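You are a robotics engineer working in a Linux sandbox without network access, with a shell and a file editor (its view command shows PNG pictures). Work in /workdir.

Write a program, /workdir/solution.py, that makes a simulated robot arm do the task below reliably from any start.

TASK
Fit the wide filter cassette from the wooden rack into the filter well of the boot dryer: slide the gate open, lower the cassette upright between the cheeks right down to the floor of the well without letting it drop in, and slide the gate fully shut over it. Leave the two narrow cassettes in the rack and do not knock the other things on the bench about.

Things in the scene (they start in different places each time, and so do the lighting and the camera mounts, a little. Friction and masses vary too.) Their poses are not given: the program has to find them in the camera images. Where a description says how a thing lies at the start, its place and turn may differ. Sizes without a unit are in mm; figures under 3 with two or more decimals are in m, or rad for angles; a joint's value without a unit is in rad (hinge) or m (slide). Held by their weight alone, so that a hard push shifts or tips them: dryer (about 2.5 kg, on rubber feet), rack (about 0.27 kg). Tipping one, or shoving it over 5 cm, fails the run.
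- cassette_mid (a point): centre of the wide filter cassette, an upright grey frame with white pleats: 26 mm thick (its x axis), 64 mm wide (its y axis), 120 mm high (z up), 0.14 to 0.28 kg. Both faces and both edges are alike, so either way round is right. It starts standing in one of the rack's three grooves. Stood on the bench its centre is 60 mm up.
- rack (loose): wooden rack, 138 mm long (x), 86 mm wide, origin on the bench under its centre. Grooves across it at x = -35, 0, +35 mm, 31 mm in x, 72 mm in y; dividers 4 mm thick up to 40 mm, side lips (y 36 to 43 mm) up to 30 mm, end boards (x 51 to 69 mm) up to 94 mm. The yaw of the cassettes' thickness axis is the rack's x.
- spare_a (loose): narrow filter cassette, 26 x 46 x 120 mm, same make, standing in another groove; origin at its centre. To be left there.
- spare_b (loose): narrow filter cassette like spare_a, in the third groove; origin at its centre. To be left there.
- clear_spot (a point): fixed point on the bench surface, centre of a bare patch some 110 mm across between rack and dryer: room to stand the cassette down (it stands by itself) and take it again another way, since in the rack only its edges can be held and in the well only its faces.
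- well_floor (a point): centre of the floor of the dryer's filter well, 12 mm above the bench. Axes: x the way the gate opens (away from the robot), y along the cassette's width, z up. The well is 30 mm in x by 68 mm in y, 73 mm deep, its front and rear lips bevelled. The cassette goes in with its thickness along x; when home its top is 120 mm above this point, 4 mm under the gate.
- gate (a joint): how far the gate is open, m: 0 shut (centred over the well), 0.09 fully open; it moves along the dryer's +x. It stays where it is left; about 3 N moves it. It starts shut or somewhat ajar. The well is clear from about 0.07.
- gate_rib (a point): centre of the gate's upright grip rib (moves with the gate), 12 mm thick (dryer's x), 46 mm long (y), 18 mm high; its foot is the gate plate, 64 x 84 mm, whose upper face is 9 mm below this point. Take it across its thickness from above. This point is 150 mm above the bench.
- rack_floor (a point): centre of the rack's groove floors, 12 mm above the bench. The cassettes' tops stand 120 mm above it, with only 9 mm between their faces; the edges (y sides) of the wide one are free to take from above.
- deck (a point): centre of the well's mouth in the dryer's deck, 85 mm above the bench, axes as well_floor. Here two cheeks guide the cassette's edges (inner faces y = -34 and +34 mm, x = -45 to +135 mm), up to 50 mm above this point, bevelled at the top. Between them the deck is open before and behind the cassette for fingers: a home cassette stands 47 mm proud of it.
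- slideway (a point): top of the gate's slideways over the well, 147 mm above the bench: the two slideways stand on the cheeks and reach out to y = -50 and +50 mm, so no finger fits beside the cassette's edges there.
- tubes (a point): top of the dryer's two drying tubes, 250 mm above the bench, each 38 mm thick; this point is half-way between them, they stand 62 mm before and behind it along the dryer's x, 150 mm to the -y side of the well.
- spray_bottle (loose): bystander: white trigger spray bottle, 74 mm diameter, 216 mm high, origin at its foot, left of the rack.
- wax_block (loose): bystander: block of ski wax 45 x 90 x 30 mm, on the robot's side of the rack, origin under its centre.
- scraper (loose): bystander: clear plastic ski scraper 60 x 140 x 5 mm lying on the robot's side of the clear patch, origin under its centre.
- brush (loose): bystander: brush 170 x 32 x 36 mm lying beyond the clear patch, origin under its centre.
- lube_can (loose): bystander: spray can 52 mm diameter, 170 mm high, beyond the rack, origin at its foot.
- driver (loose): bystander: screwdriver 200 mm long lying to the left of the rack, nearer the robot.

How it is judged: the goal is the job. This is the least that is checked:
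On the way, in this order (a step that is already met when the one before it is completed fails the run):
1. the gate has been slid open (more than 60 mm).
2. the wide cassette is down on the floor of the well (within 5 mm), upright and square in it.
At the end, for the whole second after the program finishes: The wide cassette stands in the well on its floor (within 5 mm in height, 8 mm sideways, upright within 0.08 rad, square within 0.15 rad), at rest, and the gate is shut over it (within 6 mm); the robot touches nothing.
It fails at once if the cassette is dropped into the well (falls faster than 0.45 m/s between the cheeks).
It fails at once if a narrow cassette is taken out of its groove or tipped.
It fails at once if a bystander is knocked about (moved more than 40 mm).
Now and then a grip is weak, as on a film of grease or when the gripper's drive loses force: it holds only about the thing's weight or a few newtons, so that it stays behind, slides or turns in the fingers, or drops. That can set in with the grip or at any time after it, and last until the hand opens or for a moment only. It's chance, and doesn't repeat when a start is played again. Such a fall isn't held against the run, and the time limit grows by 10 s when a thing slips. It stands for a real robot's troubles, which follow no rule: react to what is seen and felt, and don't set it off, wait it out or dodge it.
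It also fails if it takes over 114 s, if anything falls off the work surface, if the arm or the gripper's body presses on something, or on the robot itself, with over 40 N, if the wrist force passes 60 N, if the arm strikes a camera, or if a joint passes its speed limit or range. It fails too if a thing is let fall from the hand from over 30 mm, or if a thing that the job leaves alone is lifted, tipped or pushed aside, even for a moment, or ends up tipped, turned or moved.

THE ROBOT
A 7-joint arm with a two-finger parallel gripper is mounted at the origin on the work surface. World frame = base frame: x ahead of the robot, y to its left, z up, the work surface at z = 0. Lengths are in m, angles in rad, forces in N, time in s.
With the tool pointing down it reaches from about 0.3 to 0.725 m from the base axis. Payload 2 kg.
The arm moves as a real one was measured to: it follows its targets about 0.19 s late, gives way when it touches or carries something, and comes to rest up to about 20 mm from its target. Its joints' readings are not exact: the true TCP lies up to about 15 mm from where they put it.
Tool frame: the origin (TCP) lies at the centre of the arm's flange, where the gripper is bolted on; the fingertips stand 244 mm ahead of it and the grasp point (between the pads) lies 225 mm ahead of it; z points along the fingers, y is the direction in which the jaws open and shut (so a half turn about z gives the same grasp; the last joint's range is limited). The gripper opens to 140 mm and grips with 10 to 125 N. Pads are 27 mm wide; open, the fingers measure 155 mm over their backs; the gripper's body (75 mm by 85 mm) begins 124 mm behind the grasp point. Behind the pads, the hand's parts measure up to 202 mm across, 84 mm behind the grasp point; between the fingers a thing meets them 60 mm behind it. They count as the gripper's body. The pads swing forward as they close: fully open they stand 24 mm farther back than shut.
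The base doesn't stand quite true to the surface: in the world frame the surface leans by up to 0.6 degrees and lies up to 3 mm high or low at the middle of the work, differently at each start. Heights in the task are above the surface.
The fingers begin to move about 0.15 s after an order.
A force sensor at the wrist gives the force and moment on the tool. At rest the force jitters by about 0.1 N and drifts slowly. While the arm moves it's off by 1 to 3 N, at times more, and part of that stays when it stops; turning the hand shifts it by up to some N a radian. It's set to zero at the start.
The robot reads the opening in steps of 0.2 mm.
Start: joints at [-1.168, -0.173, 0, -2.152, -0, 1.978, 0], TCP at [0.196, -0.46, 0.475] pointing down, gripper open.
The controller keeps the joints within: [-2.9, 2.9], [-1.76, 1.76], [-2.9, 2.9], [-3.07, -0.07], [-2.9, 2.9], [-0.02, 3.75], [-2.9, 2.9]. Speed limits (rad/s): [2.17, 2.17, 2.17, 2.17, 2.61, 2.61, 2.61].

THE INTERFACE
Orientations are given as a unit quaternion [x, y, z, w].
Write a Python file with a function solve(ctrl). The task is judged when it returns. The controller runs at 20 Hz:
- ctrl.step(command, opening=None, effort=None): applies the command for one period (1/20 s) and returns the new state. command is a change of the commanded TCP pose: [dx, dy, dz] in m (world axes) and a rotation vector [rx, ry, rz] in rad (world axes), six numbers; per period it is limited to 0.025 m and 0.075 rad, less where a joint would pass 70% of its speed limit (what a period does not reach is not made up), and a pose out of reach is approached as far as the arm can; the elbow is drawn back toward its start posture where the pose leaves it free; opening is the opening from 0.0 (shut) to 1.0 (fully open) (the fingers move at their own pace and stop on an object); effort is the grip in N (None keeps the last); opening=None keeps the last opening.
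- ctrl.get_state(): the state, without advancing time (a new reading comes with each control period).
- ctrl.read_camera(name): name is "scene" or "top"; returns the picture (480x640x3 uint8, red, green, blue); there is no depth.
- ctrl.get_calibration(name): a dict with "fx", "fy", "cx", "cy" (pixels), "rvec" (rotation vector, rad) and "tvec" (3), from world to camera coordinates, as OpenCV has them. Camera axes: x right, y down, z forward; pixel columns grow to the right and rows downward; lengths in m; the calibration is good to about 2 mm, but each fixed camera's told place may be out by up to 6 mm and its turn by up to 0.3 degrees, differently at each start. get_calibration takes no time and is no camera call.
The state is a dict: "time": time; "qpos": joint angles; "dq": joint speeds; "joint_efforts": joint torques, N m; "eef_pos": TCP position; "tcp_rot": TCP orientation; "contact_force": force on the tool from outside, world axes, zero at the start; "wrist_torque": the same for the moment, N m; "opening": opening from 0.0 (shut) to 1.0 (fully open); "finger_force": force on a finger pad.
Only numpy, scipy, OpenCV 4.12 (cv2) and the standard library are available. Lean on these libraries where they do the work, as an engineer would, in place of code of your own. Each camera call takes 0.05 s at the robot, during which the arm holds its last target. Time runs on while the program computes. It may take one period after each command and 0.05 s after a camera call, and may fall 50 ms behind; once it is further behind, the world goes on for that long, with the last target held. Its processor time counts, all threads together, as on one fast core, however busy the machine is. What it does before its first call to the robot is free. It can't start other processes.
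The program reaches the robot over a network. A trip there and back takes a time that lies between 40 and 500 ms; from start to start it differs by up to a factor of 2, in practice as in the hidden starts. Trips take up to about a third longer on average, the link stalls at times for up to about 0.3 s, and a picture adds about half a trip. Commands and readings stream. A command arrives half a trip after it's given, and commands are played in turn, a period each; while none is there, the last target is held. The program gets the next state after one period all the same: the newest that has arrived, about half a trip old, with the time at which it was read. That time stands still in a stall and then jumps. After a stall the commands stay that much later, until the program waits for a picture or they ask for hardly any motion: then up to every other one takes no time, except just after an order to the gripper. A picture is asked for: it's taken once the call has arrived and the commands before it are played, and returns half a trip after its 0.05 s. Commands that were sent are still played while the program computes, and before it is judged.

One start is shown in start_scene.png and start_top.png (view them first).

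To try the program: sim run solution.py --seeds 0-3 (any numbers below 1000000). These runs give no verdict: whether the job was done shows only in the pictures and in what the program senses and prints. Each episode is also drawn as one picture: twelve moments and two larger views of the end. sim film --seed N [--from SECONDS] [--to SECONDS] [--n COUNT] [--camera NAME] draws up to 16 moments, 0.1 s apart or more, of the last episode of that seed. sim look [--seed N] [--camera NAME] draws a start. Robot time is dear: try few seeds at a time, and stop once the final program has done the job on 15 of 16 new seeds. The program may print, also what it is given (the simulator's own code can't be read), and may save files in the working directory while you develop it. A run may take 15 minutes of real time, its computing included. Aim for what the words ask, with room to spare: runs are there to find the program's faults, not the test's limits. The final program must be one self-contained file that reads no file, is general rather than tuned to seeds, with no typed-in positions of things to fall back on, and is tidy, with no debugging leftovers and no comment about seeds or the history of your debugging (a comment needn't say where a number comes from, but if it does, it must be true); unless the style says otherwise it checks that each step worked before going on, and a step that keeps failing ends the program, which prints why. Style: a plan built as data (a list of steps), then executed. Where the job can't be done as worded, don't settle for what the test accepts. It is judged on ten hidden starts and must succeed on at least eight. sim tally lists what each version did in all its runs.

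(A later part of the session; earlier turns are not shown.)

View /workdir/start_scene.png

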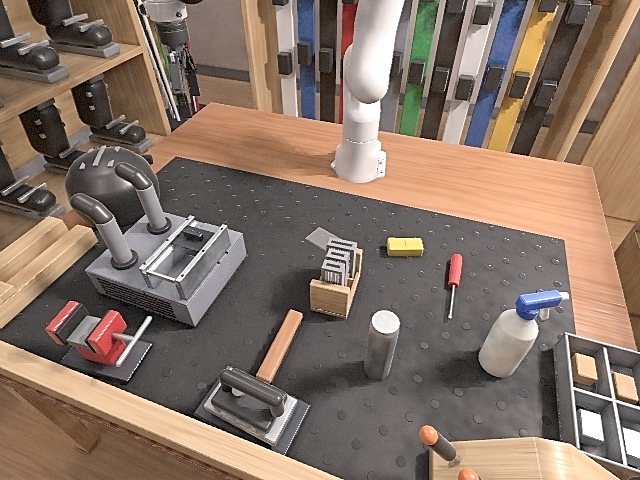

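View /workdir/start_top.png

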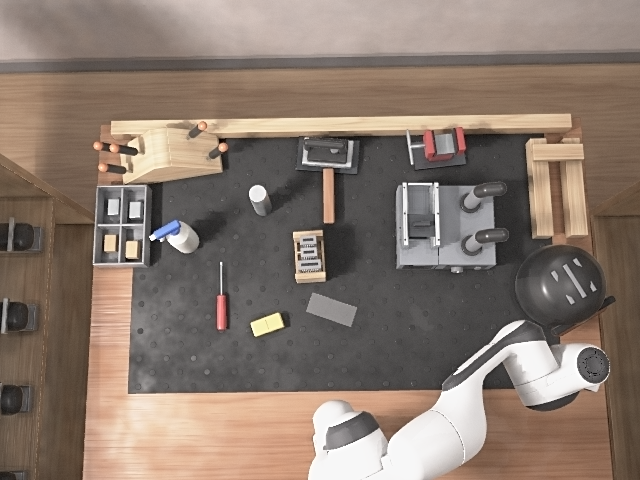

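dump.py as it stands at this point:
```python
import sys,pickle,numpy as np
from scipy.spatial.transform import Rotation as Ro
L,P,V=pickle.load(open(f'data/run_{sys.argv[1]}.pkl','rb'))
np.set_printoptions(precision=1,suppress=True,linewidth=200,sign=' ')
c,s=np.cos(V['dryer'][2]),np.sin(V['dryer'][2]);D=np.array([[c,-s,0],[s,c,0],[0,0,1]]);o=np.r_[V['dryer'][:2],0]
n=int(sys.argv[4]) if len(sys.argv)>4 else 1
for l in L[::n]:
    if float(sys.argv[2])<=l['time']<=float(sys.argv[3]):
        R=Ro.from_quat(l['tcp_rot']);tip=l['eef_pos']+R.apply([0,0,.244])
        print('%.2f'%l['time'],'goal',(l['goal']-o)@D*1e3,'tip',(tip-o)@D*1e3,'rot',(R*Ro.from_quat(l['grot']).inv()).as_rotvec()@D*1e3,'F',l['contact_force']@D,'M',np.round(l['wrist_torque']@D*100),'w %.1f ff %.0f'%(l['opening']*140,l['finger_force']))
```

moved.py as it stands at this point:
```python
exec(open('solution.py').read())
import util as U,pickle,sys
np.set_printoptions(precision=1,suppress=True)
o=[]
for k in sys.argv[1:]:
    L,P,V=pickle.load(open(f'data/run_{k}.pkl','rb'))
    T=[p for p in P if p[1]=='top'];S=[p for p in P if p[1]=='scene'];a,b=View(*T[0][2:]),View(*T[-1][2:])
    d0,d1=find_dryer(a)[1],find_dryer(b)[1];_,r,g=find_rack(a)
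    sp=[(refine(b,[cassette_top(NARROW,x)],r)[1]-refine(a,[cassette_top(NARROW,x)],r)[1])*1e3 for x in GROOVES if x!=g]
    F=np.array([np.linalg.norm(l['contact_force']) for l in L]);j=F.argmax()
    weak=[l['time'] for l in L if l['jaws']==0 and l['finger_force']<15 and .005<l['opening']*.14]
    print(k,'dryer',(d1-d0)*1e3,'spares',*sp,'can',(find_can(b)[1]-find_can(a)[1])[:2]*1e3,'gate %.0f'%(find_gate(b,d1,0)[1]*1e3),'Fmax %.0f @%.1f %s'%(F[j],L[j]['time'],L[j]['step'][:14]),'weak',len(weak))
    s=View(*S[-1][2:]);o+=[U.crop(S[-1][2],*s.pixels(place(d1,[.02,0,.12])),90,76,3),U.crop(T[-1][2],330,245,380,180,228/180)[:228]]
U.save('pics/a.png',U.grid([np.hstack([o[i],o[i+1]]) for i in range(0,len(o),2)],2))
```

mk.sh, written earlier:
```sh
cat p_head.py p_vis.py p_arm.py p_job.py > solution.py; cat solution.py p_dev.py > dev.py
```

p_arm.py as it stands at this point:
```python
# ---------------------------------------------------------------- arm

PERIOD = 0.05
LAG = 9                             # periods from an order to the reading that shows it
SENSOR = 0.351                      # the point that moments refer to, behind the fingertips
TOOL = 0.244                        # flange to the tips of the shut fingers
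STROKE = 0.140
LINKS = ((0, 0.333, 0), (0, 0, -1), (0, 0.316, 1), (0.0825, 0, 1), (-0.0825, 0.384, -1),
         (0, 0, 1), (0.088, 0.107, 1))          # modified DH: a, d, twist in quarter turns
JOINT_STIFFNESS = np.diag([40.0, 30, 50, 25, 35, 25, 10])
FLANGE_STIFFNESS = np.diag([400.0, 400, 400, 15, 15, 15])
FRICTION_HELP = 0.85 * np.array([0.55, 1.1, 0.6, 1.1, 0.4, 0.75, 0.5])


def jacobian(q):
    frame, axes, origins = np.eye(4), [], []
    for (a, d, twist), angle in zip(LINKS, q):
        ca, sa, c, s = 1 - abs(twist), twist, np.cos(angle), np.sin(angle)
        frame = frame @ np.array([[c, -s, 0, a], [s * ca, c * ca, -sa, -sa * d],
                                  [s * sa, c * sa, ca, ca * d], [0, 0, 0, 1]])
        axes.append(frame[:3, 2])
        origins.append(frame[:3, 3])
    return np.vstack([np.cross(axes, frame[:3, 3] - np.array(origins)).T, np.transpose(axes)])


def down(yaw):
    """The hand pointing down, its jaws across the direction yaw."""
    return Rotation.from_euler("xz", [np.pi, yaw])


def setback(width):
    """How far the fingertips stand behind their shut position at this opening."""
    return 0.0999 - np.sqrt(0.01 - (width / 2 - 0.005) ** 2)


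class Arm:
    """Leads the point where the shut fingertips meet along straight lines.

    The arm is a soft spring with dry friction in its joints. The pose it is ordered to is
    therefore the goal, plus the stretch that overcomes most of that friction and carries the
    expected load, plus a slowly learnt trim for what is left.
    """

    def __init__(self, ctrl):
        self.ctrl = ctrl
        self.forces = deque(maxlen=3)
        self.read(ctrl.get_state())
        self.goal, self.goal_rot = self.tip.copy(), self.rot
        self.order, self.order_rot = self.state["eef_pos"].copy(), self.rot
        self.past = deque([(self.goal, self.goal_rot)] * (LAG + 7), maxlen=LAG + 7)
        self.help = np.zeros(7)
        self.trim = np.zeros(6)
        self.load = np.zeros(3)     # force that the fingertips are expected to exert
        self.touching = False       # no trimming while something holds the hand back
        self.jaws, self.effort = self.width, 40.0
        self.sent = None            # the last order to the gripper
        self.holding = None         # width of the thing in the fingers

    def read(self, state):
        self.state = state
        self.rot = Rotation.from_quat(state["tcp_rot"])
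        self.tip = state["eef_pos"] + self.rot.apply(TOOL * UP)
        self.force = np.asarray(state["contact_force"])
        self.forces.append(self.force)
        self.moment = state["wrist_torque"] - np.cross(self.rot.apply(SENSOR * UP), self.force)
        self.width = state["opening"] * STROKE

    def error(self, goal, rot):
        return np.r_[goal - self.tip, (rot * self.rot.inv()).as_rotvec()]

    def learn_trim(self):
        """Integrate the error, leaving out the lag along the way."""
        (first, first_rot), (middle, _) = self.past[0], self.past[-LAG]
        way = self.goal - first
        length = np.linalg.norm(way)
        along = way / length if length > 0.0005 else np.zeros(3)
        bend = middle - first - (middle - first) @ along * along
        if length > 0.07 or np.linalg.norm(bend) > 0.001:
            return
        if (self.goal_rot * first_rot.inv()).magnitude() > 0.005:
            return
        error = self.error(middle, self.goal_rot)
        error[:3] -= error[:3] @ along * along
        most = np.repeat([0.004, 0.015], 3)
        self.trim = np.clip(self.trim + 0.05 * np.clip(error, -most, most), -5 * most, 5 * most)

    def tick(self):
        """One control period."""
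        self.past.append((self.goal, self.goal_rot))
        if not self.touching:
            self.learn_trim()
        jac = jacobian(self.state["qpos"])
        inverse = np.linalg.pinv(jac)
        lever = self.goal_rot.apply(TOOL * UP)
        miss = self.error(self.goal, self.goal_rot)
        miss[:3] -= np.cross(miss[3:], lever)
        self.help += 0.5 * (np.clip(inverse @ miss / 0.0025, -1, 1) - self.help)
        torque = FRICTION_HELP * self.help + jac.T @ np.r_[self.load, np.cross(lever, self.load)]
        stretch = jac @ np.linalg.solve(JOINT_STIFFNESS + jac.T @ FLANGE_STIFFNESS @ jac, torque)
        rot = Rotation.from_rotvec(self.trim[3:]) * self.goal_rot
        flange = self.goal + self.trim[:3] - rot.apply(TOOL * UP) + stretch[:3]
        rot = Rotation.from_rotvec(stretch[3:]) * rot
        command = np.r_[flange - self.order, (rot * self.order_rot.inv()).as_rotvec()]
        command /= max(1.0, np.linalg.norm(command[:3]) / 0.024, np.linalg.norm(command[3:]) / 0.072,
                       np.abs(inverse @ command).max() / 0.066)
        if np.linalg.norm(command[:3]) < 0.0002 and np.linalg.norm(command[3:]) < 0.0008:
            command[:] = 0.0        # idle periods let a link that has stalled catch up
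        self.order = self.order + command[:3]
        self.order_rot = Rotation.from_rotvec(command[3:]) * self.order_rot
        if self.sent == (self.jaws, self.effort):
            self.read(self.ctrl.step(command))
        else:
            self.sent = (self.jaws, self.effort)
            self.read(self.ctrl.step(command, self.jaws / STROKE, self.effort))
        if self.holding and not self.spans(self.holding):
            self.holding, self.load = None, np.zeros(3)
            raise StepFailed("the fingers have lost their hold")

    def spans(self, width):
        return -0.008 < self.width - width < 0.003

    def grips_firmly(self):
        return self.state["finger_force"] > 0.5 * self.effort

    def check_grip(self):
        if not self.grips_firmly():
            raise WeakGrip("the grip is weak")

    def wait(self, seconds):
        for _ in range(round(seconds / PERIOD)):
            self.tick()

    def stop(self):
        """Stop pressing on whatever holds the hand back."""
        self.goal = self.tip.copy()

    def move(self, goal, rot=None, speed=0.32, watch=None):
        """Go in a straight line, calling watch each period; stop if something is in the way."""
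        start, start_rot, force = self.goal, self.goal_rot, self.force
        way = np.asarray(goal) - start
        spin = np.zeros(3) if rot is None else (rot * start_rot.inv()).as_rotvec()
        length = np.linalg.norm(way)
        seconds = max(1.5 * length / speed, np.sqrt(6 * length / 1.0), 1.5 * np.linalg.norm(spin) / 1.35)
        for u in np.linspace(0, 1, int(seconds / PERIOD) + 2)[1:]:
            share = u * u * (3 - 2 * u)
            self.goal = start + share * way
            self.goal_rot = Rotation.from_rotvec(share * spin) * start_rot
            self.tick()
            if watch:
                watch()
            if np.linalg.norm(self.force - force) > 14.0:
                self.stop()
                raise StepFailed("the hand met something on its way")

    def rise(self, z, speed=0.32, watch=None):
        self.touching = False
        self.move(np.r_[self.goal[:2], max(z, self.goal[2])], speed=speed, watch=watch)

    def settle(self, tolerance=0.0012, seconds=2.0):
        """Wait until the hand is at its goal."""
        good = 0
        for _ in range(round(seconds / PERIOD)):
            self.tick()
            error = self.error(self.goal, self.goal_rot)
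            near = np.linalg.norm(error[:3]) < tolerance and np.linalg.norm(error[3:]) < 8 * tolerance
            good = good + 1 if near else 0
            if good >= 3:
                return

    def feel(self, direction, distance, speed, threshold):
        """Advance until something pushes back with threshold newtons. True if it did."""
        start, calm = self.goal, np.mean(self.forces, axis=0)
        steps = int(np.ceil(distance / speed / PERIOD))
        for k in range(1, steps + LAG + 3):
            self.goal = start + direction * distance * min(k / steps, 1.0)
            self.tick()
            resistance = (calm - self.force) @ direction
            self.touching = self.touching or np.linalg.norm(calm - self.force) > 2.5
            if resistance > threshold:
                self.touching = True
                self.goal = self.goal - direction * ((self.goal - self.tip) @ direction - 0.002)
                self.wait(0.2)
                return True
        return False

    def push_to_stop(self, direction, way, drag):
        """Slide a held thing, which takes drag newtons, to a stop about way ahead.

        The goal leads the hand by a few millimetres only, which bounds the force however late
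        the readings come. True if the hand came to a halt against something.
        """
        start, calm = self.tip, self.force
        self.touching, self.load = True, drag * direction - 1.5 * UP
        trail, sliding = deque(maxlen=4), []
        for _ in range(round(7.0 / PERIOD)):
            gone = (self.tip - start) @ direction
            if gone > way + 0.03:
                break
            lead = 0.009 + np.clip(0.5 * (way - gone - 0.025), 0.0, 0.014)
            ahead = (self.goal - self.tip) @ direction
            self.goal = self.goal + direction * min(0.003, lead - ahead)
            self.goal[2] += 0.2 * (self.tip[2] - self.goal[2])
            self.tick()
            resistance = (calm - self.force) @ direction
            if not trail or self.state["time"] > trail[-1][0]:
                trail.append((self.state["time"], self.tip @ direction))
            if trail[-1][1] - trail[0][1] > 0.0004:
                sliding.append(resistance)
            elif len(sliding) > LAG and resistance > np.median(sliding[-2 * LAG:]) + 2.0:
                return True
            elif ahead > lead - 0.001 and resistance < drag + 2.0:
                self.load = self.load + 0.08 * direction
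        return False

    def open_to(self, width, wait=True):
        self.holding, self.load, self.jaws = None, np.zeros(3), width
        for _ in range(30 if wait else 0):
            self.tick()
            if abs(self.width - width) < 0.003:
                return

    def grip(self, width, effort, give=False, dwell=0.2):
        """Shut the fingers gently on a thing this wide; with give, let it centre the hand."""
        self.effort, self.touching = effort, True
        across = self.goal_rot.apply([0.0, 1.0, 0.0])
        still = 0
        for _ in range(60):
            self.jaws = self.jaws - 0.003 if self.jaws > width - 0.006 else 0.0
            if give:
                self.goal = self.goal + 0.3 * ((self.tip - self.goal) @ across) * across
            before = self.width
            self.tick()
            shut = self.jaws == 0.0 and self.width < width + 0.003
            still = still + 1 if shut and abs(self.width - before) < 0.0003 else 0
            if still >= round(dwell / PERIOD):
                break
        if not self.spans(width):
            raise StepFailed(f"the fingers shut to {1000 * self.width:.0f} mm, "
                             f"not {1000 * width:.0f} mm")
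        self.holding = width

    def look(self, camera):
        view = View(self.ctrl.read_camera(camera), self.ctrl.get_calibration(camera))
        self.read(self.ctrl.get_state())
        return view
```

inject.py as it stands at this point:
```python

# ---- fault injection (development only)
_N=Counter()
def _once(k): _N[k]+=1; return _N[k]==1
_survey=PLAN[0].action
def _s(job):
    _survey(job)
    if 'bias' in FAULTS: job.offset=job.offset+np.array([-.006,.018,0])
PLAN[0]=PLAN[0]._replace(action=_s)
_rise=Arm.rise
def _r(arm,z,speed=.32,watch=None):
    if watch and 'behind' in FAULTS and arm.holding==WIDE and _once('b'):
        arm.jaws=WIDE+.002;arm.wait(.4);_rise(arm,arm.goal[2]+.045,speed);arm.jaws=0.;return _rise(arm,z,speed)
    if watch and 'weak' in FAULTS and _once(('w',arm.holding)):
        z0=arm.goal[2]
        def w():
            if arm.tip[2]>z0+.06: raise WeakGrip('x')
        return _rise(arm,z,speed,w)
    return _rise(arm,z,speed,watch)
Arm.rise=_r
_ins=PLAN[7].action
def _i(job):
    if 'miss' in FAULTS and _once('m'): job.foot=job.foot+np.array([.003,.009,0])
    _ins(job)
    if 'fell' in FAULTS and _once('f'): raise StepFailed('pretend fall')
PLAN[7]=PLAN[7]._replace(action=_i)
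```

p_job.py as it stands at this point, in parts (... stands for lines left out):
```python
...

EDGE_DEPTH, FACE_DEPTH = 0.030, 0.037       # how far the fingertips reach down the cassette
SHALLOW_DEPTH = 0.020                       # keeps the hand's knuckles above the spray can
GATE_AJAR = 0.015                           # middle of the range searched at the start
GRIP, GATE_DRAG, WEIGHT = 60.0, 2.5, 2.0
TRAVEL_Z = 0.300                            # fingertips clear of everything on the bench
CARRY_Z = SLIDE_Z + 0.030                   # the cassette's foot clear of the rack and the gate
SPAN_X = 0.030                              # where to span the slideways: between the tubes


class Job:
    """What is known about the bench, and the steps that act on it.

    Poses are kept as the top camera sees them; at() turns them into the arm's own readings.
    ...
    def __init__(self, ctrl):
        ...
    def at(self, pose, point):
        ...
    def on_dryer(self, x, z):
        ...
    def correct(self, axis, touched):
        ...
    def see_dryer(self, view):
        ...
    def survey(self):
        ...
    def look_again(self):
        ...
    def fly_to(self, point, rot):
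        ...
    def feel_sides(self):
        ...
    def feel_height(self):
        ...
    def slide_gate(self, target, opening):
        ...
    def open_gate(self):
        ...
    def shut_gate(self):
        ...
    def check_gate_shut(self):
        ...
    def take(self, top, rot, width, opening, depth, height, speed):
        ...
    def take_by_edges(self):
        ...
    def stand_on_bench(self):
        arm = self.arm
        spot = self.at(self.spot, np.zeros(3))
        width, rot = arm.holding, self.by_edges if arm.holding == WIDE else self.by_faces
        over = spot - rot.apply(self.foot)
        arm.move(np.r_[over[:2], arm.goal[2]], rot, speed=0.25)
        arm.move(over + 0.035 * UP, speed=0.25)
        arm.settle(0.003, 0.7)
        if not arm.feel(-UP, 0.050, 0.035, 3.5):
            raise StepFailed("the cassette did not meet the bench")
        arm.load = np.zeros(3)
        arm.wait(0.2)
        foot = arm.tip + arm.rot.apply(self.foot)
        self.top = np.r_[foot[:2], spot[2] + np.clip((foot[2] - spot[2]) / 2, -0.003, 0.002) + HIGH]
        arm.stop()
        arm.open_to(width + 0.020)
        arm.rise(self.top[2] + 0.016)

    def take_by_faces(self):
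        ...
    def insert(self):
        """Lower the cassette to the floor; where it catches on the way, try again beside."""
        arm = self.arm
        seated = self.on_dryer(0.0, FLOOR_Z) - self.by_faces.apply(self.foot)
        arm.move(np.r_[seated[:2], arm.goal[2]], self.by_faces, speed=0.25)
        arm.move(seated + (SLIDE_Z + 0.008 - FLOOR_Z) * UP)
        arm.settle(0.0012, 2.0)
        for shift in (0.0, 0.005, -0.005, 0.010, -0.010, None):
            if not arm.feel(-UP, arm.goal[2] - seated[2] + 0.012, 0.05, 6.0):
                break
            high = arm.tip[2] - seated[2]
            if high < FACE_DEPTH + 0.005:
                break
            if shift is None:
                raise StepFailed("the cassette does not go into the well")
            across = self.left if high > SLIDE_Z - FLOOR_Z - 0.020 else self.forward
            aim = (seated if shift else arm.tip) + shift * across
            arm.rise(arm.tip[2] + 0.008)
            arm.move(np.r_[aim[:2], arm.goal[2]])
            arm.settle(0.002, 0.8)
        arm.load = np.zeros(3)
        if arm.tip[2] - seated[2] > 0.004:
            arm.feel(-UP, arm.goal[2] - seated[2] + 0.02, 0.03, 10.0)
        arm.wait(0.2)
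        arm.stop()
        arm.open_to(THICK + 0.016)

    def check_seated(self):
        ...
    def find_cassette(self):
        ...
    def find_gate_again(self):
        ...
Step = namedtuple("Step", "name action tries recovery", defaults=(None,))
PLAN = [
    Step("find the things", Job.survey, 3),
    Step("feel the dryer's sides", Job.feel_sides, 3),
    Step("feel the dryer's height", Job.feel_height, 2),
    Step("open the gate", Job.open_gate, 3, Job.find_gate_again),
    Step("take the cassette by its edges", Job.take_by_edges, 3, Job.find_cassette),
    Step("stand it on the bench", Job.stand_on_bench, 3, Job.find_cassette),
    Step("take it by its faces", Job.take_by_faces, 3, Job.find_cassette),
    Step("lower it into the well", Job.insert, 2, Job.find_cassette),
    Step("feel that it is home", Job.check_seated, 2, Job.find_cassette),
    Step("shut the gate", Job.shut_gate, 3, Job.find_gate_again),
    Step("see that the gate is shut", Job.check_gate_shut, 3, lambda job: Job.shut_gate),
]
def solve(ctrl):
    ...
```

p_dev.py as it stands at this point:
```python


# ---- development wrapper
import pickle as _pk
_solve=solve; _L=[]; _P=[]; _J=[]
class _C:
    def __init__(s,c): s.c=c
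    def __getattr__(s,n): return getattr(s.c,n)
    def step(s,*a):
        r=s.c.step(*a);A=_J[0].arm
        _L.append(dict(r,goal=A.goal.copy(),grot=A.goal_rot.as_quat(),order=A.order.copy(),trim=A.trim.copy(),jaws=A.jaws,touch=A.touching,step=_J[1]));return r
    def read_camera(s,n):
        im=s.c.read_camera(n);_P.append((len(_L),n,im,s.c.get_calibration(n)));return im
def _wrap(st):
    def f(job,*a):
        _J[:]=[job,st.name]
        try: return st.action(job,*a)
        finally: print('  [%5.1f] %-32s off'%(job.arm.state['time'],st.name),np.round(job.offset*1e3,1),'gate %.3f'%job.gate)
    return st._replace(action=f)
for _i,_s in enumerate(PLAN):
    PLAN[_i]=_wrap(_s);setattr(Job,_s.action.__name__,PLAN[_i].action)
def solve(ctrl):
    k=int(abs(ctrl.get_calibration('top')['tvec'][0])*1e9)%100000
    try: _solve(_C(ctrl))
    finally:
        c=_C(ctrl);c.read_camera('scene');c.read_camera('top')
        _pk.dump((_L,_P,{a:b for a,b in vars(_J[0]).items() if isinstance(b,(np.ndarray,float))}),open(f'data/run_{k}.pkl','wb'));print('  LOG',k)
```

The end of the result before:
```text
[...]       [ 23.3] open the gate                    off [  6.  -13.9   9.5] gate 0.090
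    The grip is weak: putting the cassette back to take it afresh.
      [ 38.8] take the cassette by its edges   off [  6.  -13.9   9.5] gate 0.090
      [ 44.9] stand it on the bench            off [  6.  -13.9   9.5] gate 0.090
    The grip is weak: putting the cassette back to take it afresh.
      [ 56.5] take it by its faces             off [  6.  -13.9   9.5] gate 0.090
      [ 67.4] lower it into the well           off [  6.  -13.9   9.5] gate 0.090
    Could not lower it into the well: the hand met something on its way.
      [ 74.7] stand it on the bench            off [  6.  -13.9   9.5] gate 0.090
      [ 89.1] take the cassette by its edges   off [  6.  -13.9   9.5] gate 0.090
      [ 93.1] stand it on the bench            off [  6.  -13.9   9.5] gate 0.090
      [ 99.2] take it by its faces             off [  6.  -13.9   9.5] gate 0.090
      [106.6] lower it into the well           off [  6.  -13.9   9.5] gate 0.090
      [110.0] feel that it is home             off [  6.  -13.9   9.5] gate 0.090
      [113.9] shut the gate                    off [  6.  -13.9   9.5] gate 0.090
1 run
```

```bash
cd /workdir; ls -t data | head -3; k=$(ls -t data | head -1 | tr -dc 0-9); python3 dump.py $k 60 68 3
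```

```text
run_7903.pkl
run_86840.pkl
run_92311.pkl
60.08 goal [  92.4  168.6   93.7] tip [  92.2  168.5   92.3] rot [-0.   1.7 -0.6] F [ 1.1  0.3  0.3] M [ 5. -9. -1.] w 60.0 ff 0
60.25 goal [  92.4  168.6   93.7] tip [  92.3  168.6   92.3] rot [ 0.   1.6 -0.4] F [ 1.1  0.2  0.2] M [ 5. -8. -1.] w 60.0 ff 0
60.39 goal [  92.4  168.6   93.7] tip [  92.3  168.7   92.3] rot [ 0.1  1.6 -0.3] F [ 1.   0.2  0.3] M [ 5. -8. -1.] w 60.0 ff 0
60.49 goal [  92.4  168.6   93.7] tip [  92.3  168.7   92.3] rot [ 0.1  1.5 -0.3] F [ 1.1  0.2  0. ] M [ 5. -9. -1.] w 60.0 ff 0
60.70 goal [  92.4  168.6   93.7] tip [  92.4  168.7   92.4] rot [ 0.1  1.2 -0.3] F [ 1.1  0.1  0.3] M [ 4. -9. -1.] w 51.1 ff 0
60.82 goal [  92.4  168.6   93.7] tip [  92.4  168.7   92.5] rot [ 0.1  1.1 -0.3] F [ 1.   0.2  0.2] M [ 5. -9. -1.] w 43.3 ff 0
60.98 goal [  92.4  168.6   93.7] tip [  92.6  168.7   92.7] rot [ 0.1  0.7 -0.3] F [ 0.8  0.4  0.2] M [13. -5. -3.] w 33.3 ff 0
61.14 goal [  92.4  168.6   93.7] tip [  92.9  168.7   93.2] rot [ 0.1 -0.4 -0.2] F [ 0.8  0.1 -1. ] M [-1.  9.  1.] w 25.1 ff 27
61.24 goal [  92.4  168.6   93.7] tip [  92.9  168.7   93.4] rot [ 0.1 -0.6 -0.3] F [ 0.5  0.3 -1.9] M [ 4.  2. -2.] w 23.9 ff 59
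61.44 goal [  92.4  168.6   94.8] tip [  92.9  168.7   93.4] rot [ 0.1 -0.6 -0.4] F [ 0.9  0.  -1.6] M [  5. -10.  -1.] w 23.9 ff 59
61.59 goal [  92.4  168.6  109.1] tip [  92.9  168.7   93.4] rot [ 0.1 -0.6 -0.4] F [ 0.9  0.3 -1.8] M [  5. -11.  -1.] w 23.9 ff 59
61.73 goal [  92.4  168.6  136. ] tip [  92.9  168.7   93.4] rot [ 0.1 -0.6 -0.4] F [ 0.9  0.3 -1.8] M [  3. -11.  -1.] w 23.9 ff 59
61.89 goal [  92.4  168.6  170.1] tip [  92.8  168.8   96. ] rot [ 0.3  1.5 -0.3] F [ 0.6  0.3 -3.8] M [  3. -10.  -2.] w 23.9 ff 59
62.04 goal [  92.4  168.6  206. ] tip [  93.5  169.   111.6] rot [ 1.2  6.4 -0. ] F [ 1.3  0.2 -3.7] M [  3. -13.  -2.] w 23.9 ff 59
62.17 goal [  92.4  168.6  238.3] tip [  95.1  169.2  138.2] rot [ 2.1  6.4  0.3] F [ 0.5  1.  -4.2] M [  3. -16.  -1.] w 23.9 ff 59
62.34 goal [  92.4  168.6  261.6] tip [  95.9  169.4  180.4] rot [ 2.9  2.9  1. ] F [ 1.   0.5 -2.9] M [  2. -15.  -1.] w 23.9 ff 59
62.48 goal [  92.4  168.6  270.6] tip [  95.5  169.5  214.4] rot [ 3.2 -0.6  1.6] F [ 1.5 -0.1 -1.7] M [  2. -13.  -1.] w 23.9 ff 59
62.64 goal [  88.4  160.7  270.6] tip [  94.5  169.6  249.4] rot [ 3.3 -4.1  2.2] F [ 0.7 -0.7 -1.9] M [ 0. -9.  1.] w 23.9 ff 59
62.77 goal [  77.8  139.9  270.6] tip [  94.3  169.5  266.5] rot [ 3.1 -6.2  2.4] F [ 0.8  0.3 -0.9] M [ 1. -7. -1.] w 23.9 ff 59
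62.93 goal [  62.9  110.9  270.6] tip [  94.1  167.6  273.3] rot [ 2.2 -6.4 -0.3] F [ 0.5  0.9 -2.1] M [ 15. -12.  -1.] w 23.9 ff 59
63.09 goal [  46.1   78.1  270.6] tip [  90.6  155.4  272.3] rot [-1.  -0.7 -4.7] F [ 2.   1.8 -2.3] M [ 22. -23.  -1.] w 23.9 ff 59
63.23 goal [  29.7   46.1  270.6] tip [  81.   134.4  269.9] rot [-1.7  6.2 -4.9] F [ 1.5  1.2 -2.7] M [ 18. -20.  -0.] w 23.9 ff 59
63.39 goal [  16.    19.3  270.6] tip [  63.1   97.8  269.2] rot [ 0.2  9.2 -7.1] F [ 1.1  0.  -2.1] M [  4. -16.  -0.] w 23.9 ff 59
63.54 goal [   7.3    2.3  270.6] tip [  45.4   62.6  270.3] rot [ 1.8  6.  -9.2] F [ 0.5 -0.3 -2.9] M [ -5. -10.  -1.] w 23.9 ff 59
63.68 goal [  5.4  -1.3 269.6] tip [  29.1   33.1  271. ] rot [  3.4   3.1 -10.2] F [ 0.4  1.2 -2.7] M [-9. -5. -2.] w 23.9 ff 58
63.83 goal [  5.4  -1.3 259.6] tip [  16.    10.5  271. ] rot [  4.8   0.8 -10.7] F [ 0.1 -0.4 -3. ] M [-16.  -1.  -1.] w 23.9 ff 58
63.99 goal [  5.4  -1.3 249.5] tip [  7.7  -3.  270.6] rot [  5.8  -1.1 -10.7] F [ 0.3 -1.  -2.6] M [-17.   2.  -1.] w 23.9 ff 59
64.15 goal [  5.4  -1.3 248.6] tip [  7.2  -4.2 266.7] rot [ 5.  -4.1 -9.3] F [ 1.  -0.1 -1.6] M [-2. -8. -0.] w 23.9 ff 59
64.29 goal [  5.4  -1.3 248.6] tip [  7.1  -2.8 257.5] rot [ 4.2 -5.3 -7. ] F [ 1.   0.5 -2.8] M [-1. -9. -0.] w 23.9 ff 59
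64.44 goal [  5.4  -1.3 248.6] tip [  5.9  -0.4 249.3] rot [ 3.8 -2.4 -3.5] F [ 0.6  0.3 -3. ] M [ 1. -4. -1.] w 23.9 ff 59
64.57 goal [  5.4  -1.3 248.6] tip [   5.9    1.   247.7] rot [ 2.3 -1.1 -0.4] F [ 1.   0.7 -2.9] M [ 4. -7. -0.] w 23.9 ff 59
64.63 goal [  5.4  -1.3 248.6] tip [   6.2    1.2  247.8] rot [ 1.3 -1.4  0.3] F [ 1.1  0.4 -2.4] M [  3. -11.  -1.] w 23.9 ff 59
64.87 goal [  5.4  -1.3 248.6] tip [   5.9    0.2  248. ] rot [-0.8 -1.3 -1.6] F [ 0.8  0.5 -2.4] M [ 3. -8. -1.] w 23.9 ff 59
65.03 goal [  5.4  -1.3 248.6] tip [  5.4  -1.2 248.1] rot [-1.5 -1.1 -4.4] F [ 0.9  0.4 -2.3] M [ 2. -8. -1.] w 23.9 ff 59
65.18 goal [  5.4  -1.3 241.1] tip [  5.   -2.5 248.4] rot [-2.4 -1.4 -5. ] F [ 1.   0.1 -2.7] M [ 2. -8. -0.] w 23.9 ff 59
65.33 goal [  5.4  -1.3 233.6] tip [  5.   -3.5 248.8] rot [-3.6 -1.7 -4.6] F [ 0.9 -0.1 -2.3] M [ 0. -7. -0.] w 23.9 ff 59
65.49 goal [  5.4  -1.3 226.1] tip [  5.   -3.6 248.3] rot [-4.4 -0.3 -3.5] F [ 0.8  0.3 -2.2] M [ 4. -4. -1.] w 23.9 ff 59
65.63 goal [  5.4  -1.3 218.6] tip [  5.7  -3.5 244. ] rot [-5.4  1.5 -2. ] F [ 1.1  0.4 -1.8] M [ 2. -9. -1.] w 23.9 ff 59
65.77 goal [  5.4  -1.3 211.1] tip [  6.5  -3.4 236.3] rot [-6.5  2.4 -0.5] F [ 0.3 -0.1 -2.2] M [  3. -10.   0.] w 23.9 ff 59
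65.92 goal [  5.4  -1.3 203.6] tip [  6.4  -3.3 227.4] rot [-7.1  4.5  0.9] F [ 1.   0.1 -2.6] M [  3. -10.  -1.] w 23.9 ff 59
66.08 goal [  5.4  -1.3 196.1] tip [  6.2  -3.1 219.5] rot [-6.6  4.9  1.5] F [ 0.8  0.6 -2.3] M [ 14. -10.  -1.] w 23.9 ff 59
66.22 goal [  5.4  -1.3 188.6] tip [  5.8  -3.1 212.7] rot [-6.2  4.7  1.7] F [ 0.9  0.4 -1.8] M [16. -9. -1.] w 23.9 ff 59
66.39 goal [  5.4  -1.3 181.1] tip [  5.2  -3.2 203.9] rot [-5.1  4.3  1.4] F [ 1.4  0.2 -2. ] M [12. -9. -2.] w 23.9 ff 59
66.54 goal [  5.4  -1.3 173.6] tip [  4.9  -3.2 196.3] rot [-4.5  3.6  1.2] F [ 0.9  0.7 -2.5] M [  7. -10.  -2.] w 23.9 ff 59
66.68 goal [  5.4  -1.3 166.1] tip [  4.7  -3.2 189.2] rot [-4.2  2.9  1.1] F [ 1.2  0.1 -2.6] M [ 3. -9. -0.] w 23.9 ff 59
66.83 goal [  5.4  -1.3 158.6] tip [  4.7  -3.  181.7] rot [-3.8  2.1  0.9] F [ 0.9 -0.2 -2.6] M [ 2. -7.  0.] w 23.9 ff 59
66.98 goal [  5.4  -1.3 151.1] tip [  4.8  -2.5 174.3] rot [-3.4  1.4  0.5] F [ 0.4  0.4 -1.6] M [ 3. -8. -2.] w 23.9 ff 59
67.13 goal [  5.4  -1.3 143.6] tip [  4.9  -1.8 166.8] rot [-3.1  0.9  0.4] F [ 0.5  0.5 -2.2] M [ 3. -8. -1.] w 23.9 ff 59
67.28 goal [  5.4  -1.3 136.1] tip [  5.   -1.3 159.3] rot [-2.8  0.5 -0. ] F [ 0.3  0.1 -2.3] M [ 2. -7.  0.] w 23.9 ff 59
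67.44 goal [  5.4  -1.3 128.6] tip [  5.   -1.  151.5] rot [-2.3  0.1 -0.5] F [ 0.8 -0.  -2. ] M [ 2. -7. -1.] w 23.9 ff 59
67.59 goal [  5.4  -1.3 121.1] tip [  4.9  -1.1 144. ] rot [-1.6 -0.2  0.2] F [ 0.9 -0.2 -1.8] M [ 2. -7. -1.] w 23.9 ff 59
67.72 goal [  5.4  -1.3 113.6] tip [  4.8  -1.3 137.4] rot [-1.1 -0.4  0.4] F [ 0.6  0.1 -2.1] M [ 2. -7. -1.] w 23.9 ff 59
67.89 goal [  5.4  -1.3 106.1] tip [  4.6  -1.5 129.1] rot [-0.7 -0.6  0.4] F [ 0.9  0.2 -2.2] M [ 1. -6. -0.] w 23.9 ff 59
```

```bash
cd /workdir; python3 - <<'E'
def sub(s,a,b):
    assert s.count(a)==1,(s.count(a),a);return s.replace(a,b)
s=open('p_arm.py').read()
s=sub(s,"            if np.linalg.norm(self.force - force) > 14.0:","            if np.linalg.norm(self.force) > np.linalg.norm(force) + 12.0:")
s=sub(s,"            if good >= 3:","            if good >= 4:")
open('p_arm.py','w').write(s)
s=open('inject.py').read()
s=s.replace("[-.006,.018,0]","[-.006,.022,0]")
open('inject.py','w').write(s)
E
sh mk.sh; (cat dev.py; echo "FAULTS='bias,miss'"; cat inject.py) > injB.py;  sim run injB.py --seeds 14 | grep -vE "printed|drawn" | tee out.txt; python3 plot.py $(grep LOG out.txt | awk '{print $2}');python3 moved.py $(grep LOG out.txt | awk '{print $2}')
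```

View /workdir/pics/plot.png

```text
seed 14: stopped at 114.01 s: out of time (114.01 s, 0.73 s of it while the program computed)
  peaks (forces smoothed over 0.04 s; joint_speed as a share of its limit): {'wrist_N': 18.34, 'joint_speed': 0.51}
      [  0.5] find the things                  off [ 0.8 -1.   0. ] gate 0.018
      [  7.0] feel the dryer's sides           off [-3.8  7.1  0. ] gate 0.018
    Could not feel the dryer's sides: a finger landed on a slideway.
      [  9.0] feel the dryer's sides           off [-2.3 -6.8  0. ] gate 0.018
    Could not feel the dryer's sides: a finger landed on a slideway.
      [ 13.8] feel the dryer's sides           off [ -1.6 -14.2   0. ] gate 0.018
      [ 16.5] feel the dryer's height          off [ -1.6 -14.2   9.5] gate 0.018
      [ 27.2] open the gate                    off [  5.9 -13.5   9.5] gate 0.090
      [ 37.2] take the cassette by its edges   off [  5.9 -13.5   9.5] gate 0.090
      [ 43.6] stand it on the bench            off [  5.9 -13.5   9.5] gate 0.090
      [ 51.7] take it by its faces             off [  5.9 -13.5   9.5] gate 0.090
      [ 67.1] lower it into the well           off [  5.9 -13.5   9.5] gate 0.090
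    Could not lower it into the well: the cassette does not go into the well.
      [ 74.2] stand it on the bench            off [  5.9 -13.5   9.5] gate 0.090
      [ 88.7] take the cassette by its edges   off [  5.9 -13.5   9.5] gate 0.090
      [ 92.8] stand it on the bench            off [  5.9 -13.5   9.5] gate 0.090
      [ 99.2] take it by its faces             off [  5.9 -13.5   9.5] gate 0.090
      [106.6] lower it into the well           off [  5.9 -13.5   9.5] gate 0.090
      [110.0] feel that it is home             off [  5.9 -13.5   9.5] gate 0.090
      [113.9] shut the gate                    off [  5.9 -13.5   9.5] gate 0.090
1 run
Traceback (most recent call last):
  File "/workdir/plot.py", line 3, in <module>
    L,P,V=pickle.load(open(f'data/run_{sys.argv[1]}.pkl','rb'))
                                       ~~~~~~~~^^^
IndexError: list index out of range
Traceback (most recent call last):
  File "/workdir/moved.py", line 14, in <module>
    U.save('pics/a.png',U.grid([np.hstack([o[i],o[i+1]]) for i in range(0,len(o),2)],2))
                        ~~~~~~^^^^^^^^^^^^^^^^^^^^^^^^^^^^^^^^^^^^^^^^^^^^^^^^^^^^^^^^^
  File "/workdir/util.py", line 19, in grid
    return np.vstack([np.hstack(t[i:i+n]) for i in range(0,len(t),n)])
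           ~~~~~~~~~^^^^^^^^^^^^^^^^^^^^^^^^^^^^^^^^^^^^^^^^^^^^^^^^^^
ValueError: need at least one array to concatenate
```

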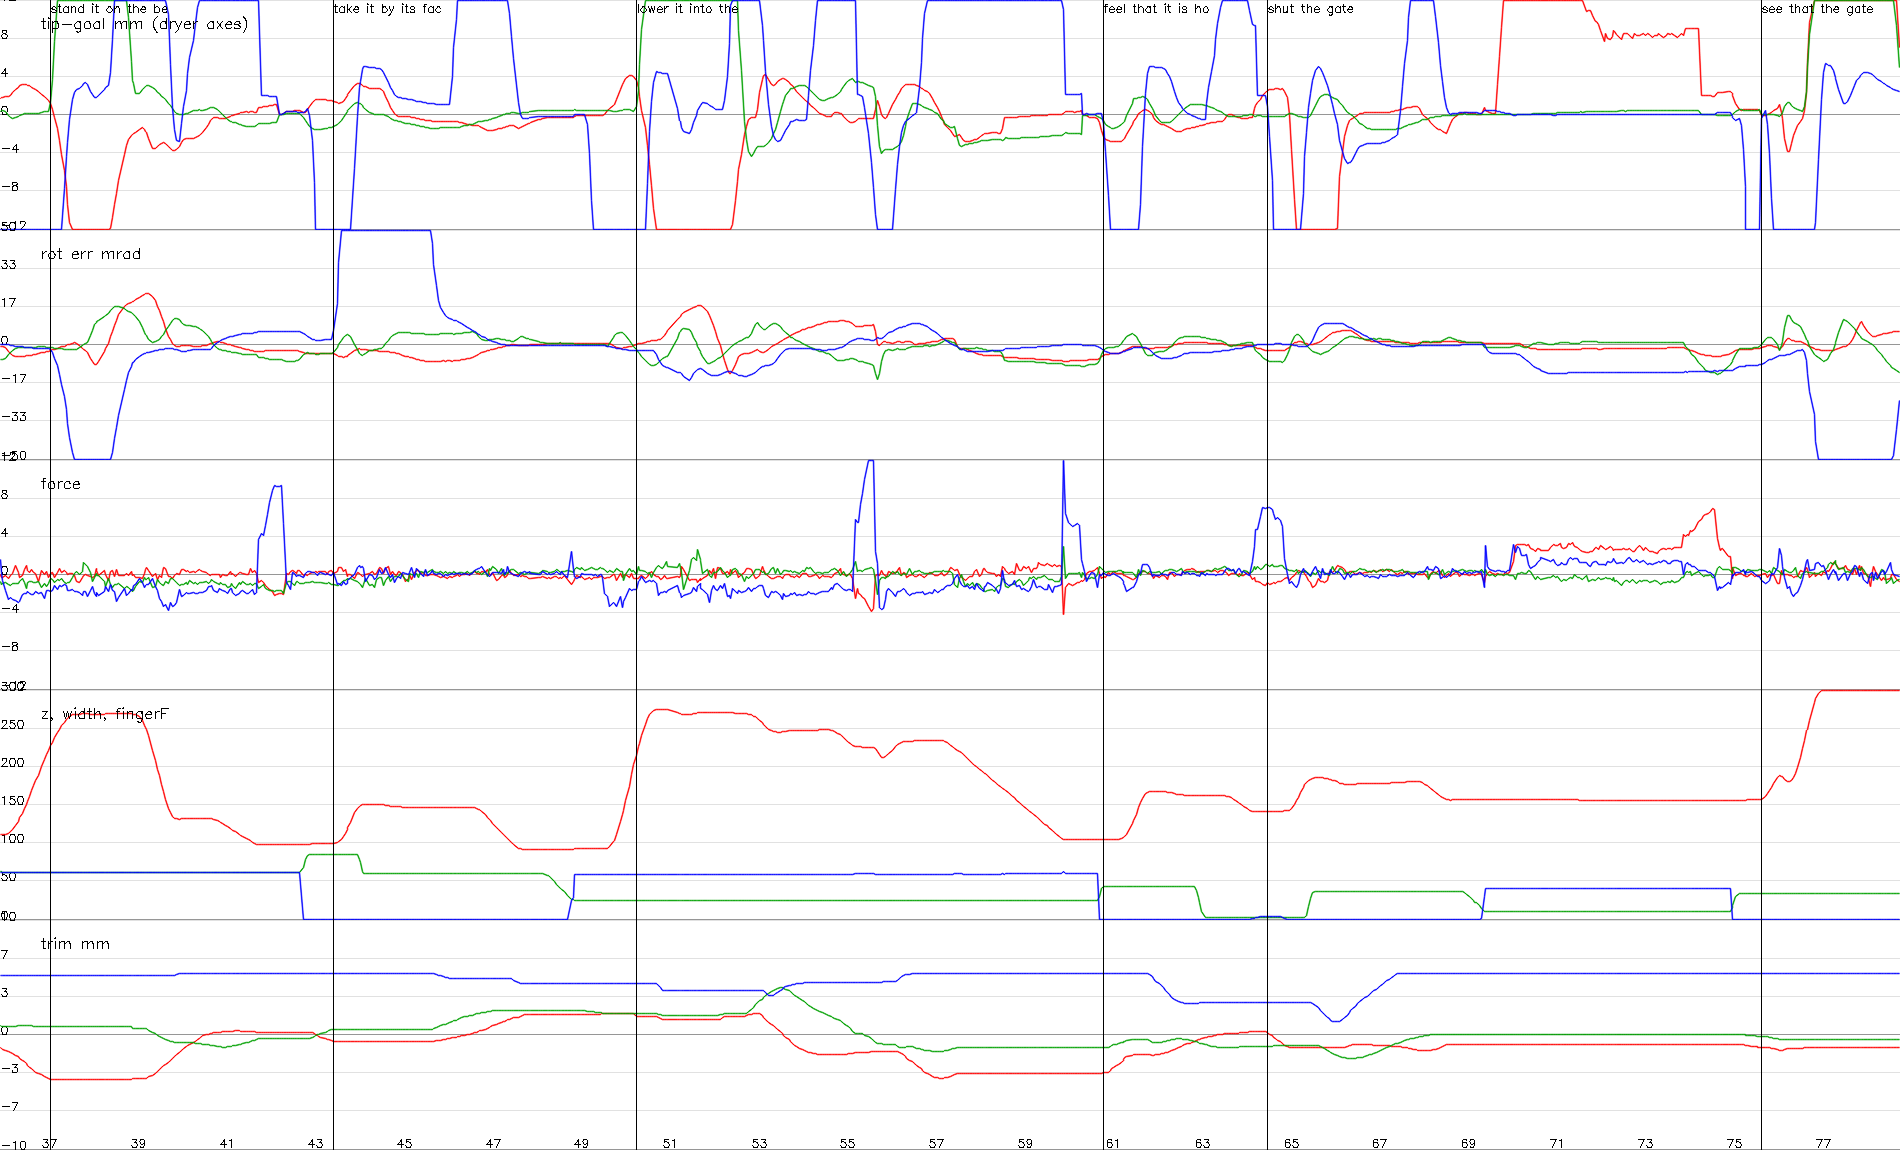

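```bash
cd /workdir; python3 - <<'E'
import pickle,glob,numpy as np
from scipy.spatial.transform import Rotation as Ro
np.set_printoptions(precision=3,suppress=True)
A=[];B=[]
for f in glob.glob('data/run_*'):
    L,P,V=pickle.load(open(f,'rb'))
    G=[l for l in L if l['step']=='open the gate']
    c=[i for i,l in enumerate(G) if 0<l['jaws']<.055 and l['finger_force']<3 and .014<l['opening']*.14<.06 and l['touch']]
    if not c: continue
    b=G[c[0]-8:c[0]-2];F0=np.mean([l['contact_force'] for l in b],0);M0=np.mean([l['wrist_torque'] for l in b],0)
    for i in c:
        l=G[i];R=Ro.from_quat(l['tcp_rot']).inv();F=R.apply(l['contact_force']-F0);M=R.apply(l['wrist_torque']-M0)
        if abs(F[1])>1.2: print(f[9:14],F,M,'lever %.3f'%(-(M[0]-np.sign(-F[1])*-1*l['opening']*.07*F[2]*1)/F[1]))
    # set-down and seat contacts
    for st in('stand it on the bench',):
        G=[l for l in L if l['step']==st];Fz=np.array([l['contact_force'][2] for l in G]);j=Fz.argmax()
        b=G[j-16:j-11];F=G[j]['contact_force']-np.mean([l['contact_force'] for l in b],0);M=G[j]['wrist_torque']-np.mean([l['wrist_torque'] for l in b],0)
        print('   set down',F,M)
E
```

```text
7903. [-0.032 -2.301  0.789] [1.175 0.048 0.109] lever 0.515
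   set down [-1.65   0.046  8.596] [-0.189  0.93  -0.039]
   set down [-2.77   0.816 12.77 ] [ 0.102  1.349 -0.07 ]
16879 [-1.016 -4.987  0.658] [ 1.41  -0.375  0.007] lever 0.285
16879 [-0.752 -2.503  2.277] [ 0.831 -0.111  0.022] lever 0.347
   set down [-2.631 -1.619 11.969] [-0.613  1.272  0.008]
   set down [-3.546 -0.134 13.161] [-0.368  1.501 -0.073]
   set down [-2.463 -0.576 10.381] [-0.43   1.133 -0.032]
   set down [-2.442  0.626  9.268] [ 0.107  1.039 -0.035]
34789 [-0.173 -2.461  1.575] [ 0.878 -0.053  0.032] lever 0.367
34789 [-0.285 -1.558  0.714] [ 0.664 -0.043  0.032] lever 0.432
34789 [-0.661 -1.526  0.933] [ 0.66  -0.126  0.037] lever 0.440
   set down [-2.797 -0.487 11.112] [-0.001  1.24   0.091]
   set down [-2.893  1.875 15.142] [ 0.435  0.848 -0.027]
   set down [-2.575  1.299 10.622] [ 0.353  1.108 -0.05 ]
   set down [-2.419 -0.459 11.28 ] [-0.389  1.214 -0.03 ]
   set down [-3.244  0.979 12.69 ] [ 0.119  1.428 -0.045]
   set down [-1.95  -1.198 10.567] [-0.5    1.061 -0.036]
```

```bash
cd /workdir; python3 - <<'E'
def sub(s,a,b):
    assert s.count(a)==1,(s.count(a),a);return s.replace(a,b)
s=open('p_job.py').read()
a=s.index("        for shift in (0.0, 0.005");b=s.index("        arm.load = np.zeros(3)\n        if arm.tip[2] - seated[2] > 0.004")
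s=s[:a]+'''        cheeks, lips = iter(SEARCH), iter(SEARCH)
        while arm.feel(-UP, arm.goal[2] - seated[2] + 0.012, 0.05, 6.0):
            high = arm.tip[2] - seated[2]
            if high < FACE_DEPTH + 0.005:       # on the floor, even if it has slid in the fingers
                break
            on_cheek = high > SLIDE_Z - FLOOR_Z - 0.020
            across, shift = (self.left, next(cheeks, None)) if on_cheek else (self.forward, next(lips, None))
            if shift is None:
                raise StepFailed("the cassette does not go into the well")
            print(f"The cassette has caught on a {'cheek' if on_cheek else 'lip'}: trying again.")
            arm.wait(0.2)
            aim = arm.tip + ((seated - arm.tip) @ across + shift) * across if shift else arm.tip
            arm.rise(arm.tip[2] + 0.008)
            arm.move(np.r_[aim[:2], arm.goal[2]])
            arm.settle(0.002, 0.6)
'''+s[b:]
s=sub(s,"SPAN_X = 0.030 ","SEARCH = (0.0, 0.005, -0.005, 0.010, -0.010)    # sideways shifts to try; 0: where it was pushed\nSPAN_X = 0.030 ")
open('p_job.py','w').write(s)
s=open('p_dev.py').read()
s=sub(s,"        _J[:]=[job,st.name]\n","        _J[:]=[job,st.name]\n        if job.arm.state['time']>100: _pk.dump((_L,_P,dict(dryer=job.dryer)),open('data/run_0.pkl','wb'))\n")
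open('p_dev.py','w').write(s)
E
sh mk.sh; (cat dev.py; echo "FAULTS='miss'"; cat inject.py) > injB.py;  sim run injB.py --seeds 14 | grep -vE "printed|drawn" | tee out.txt; k=$(grep LOG out.txt | awk '{print $2}'); python3 plot.py ${k:-0} 44 80;python3 moved.py $k
```

View /workdir/pics/plot.png

```text
seed 14: ran (81.84 s, 0.64 s of it while the program computed)
  peaks (forces smoothed over 0.04 s; joint_speed as a share of its limit): {'wrist_N': 25.81, 'joint_speed': 0.51}
      [  0.5] find the things                  off [ 0.8 -1.   0. ] gate 0.018
      [  9.6] feel the dryer's sides           off [  2.1 -14.3   0. ] gate 0.018
      [ 12.8] feel the dryer's height          off [  2.1 -14.3   9.5] gate 0.018
      [ 23.4] open the gate                    off [  6.  -13.9   9.5] gate 0.090
      [ 33.3] take the cassette by its edges   off [  6.  -13.9   9.5] gate 0.090
      [ 39.7] stand it on the bench            off [  6.  -13.9   9.5] gate 0.090
      [ 46.3] take it by its faces             off [  6.  -13.9   9.5] gate 0.090
    The cassette has caught on a lip: trying again.
    The cassette has caught on a lip: trying again.
    The cassette has caught on a lip: trying again.
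    The cassette has caught on a lip: trying again.
      [ 63.7] lower it into the well           off [  6.  -13.9   9.5] gate 0.090
      [ 67.3] feel that it is home             off [  6.  -13.9   9.5] gate 0.090
      [ 76.5] shut the gate                    off [  5.  -14.    9.5] gate 0.000
      [ 79.6] see that the gate is shut        off [  5.  -14.    9.5] gate 0.000
    Done: the cassette is home and the gate is shut.
      LOG 89998
1 run
89998 dryer [-0.1 -0.1  0.7] spares [-0.   0.   0.7] [0.  0.  0.3] can [0. 0.] gate 0 Fmax 26 @62.8 lower it into  weak 30
```

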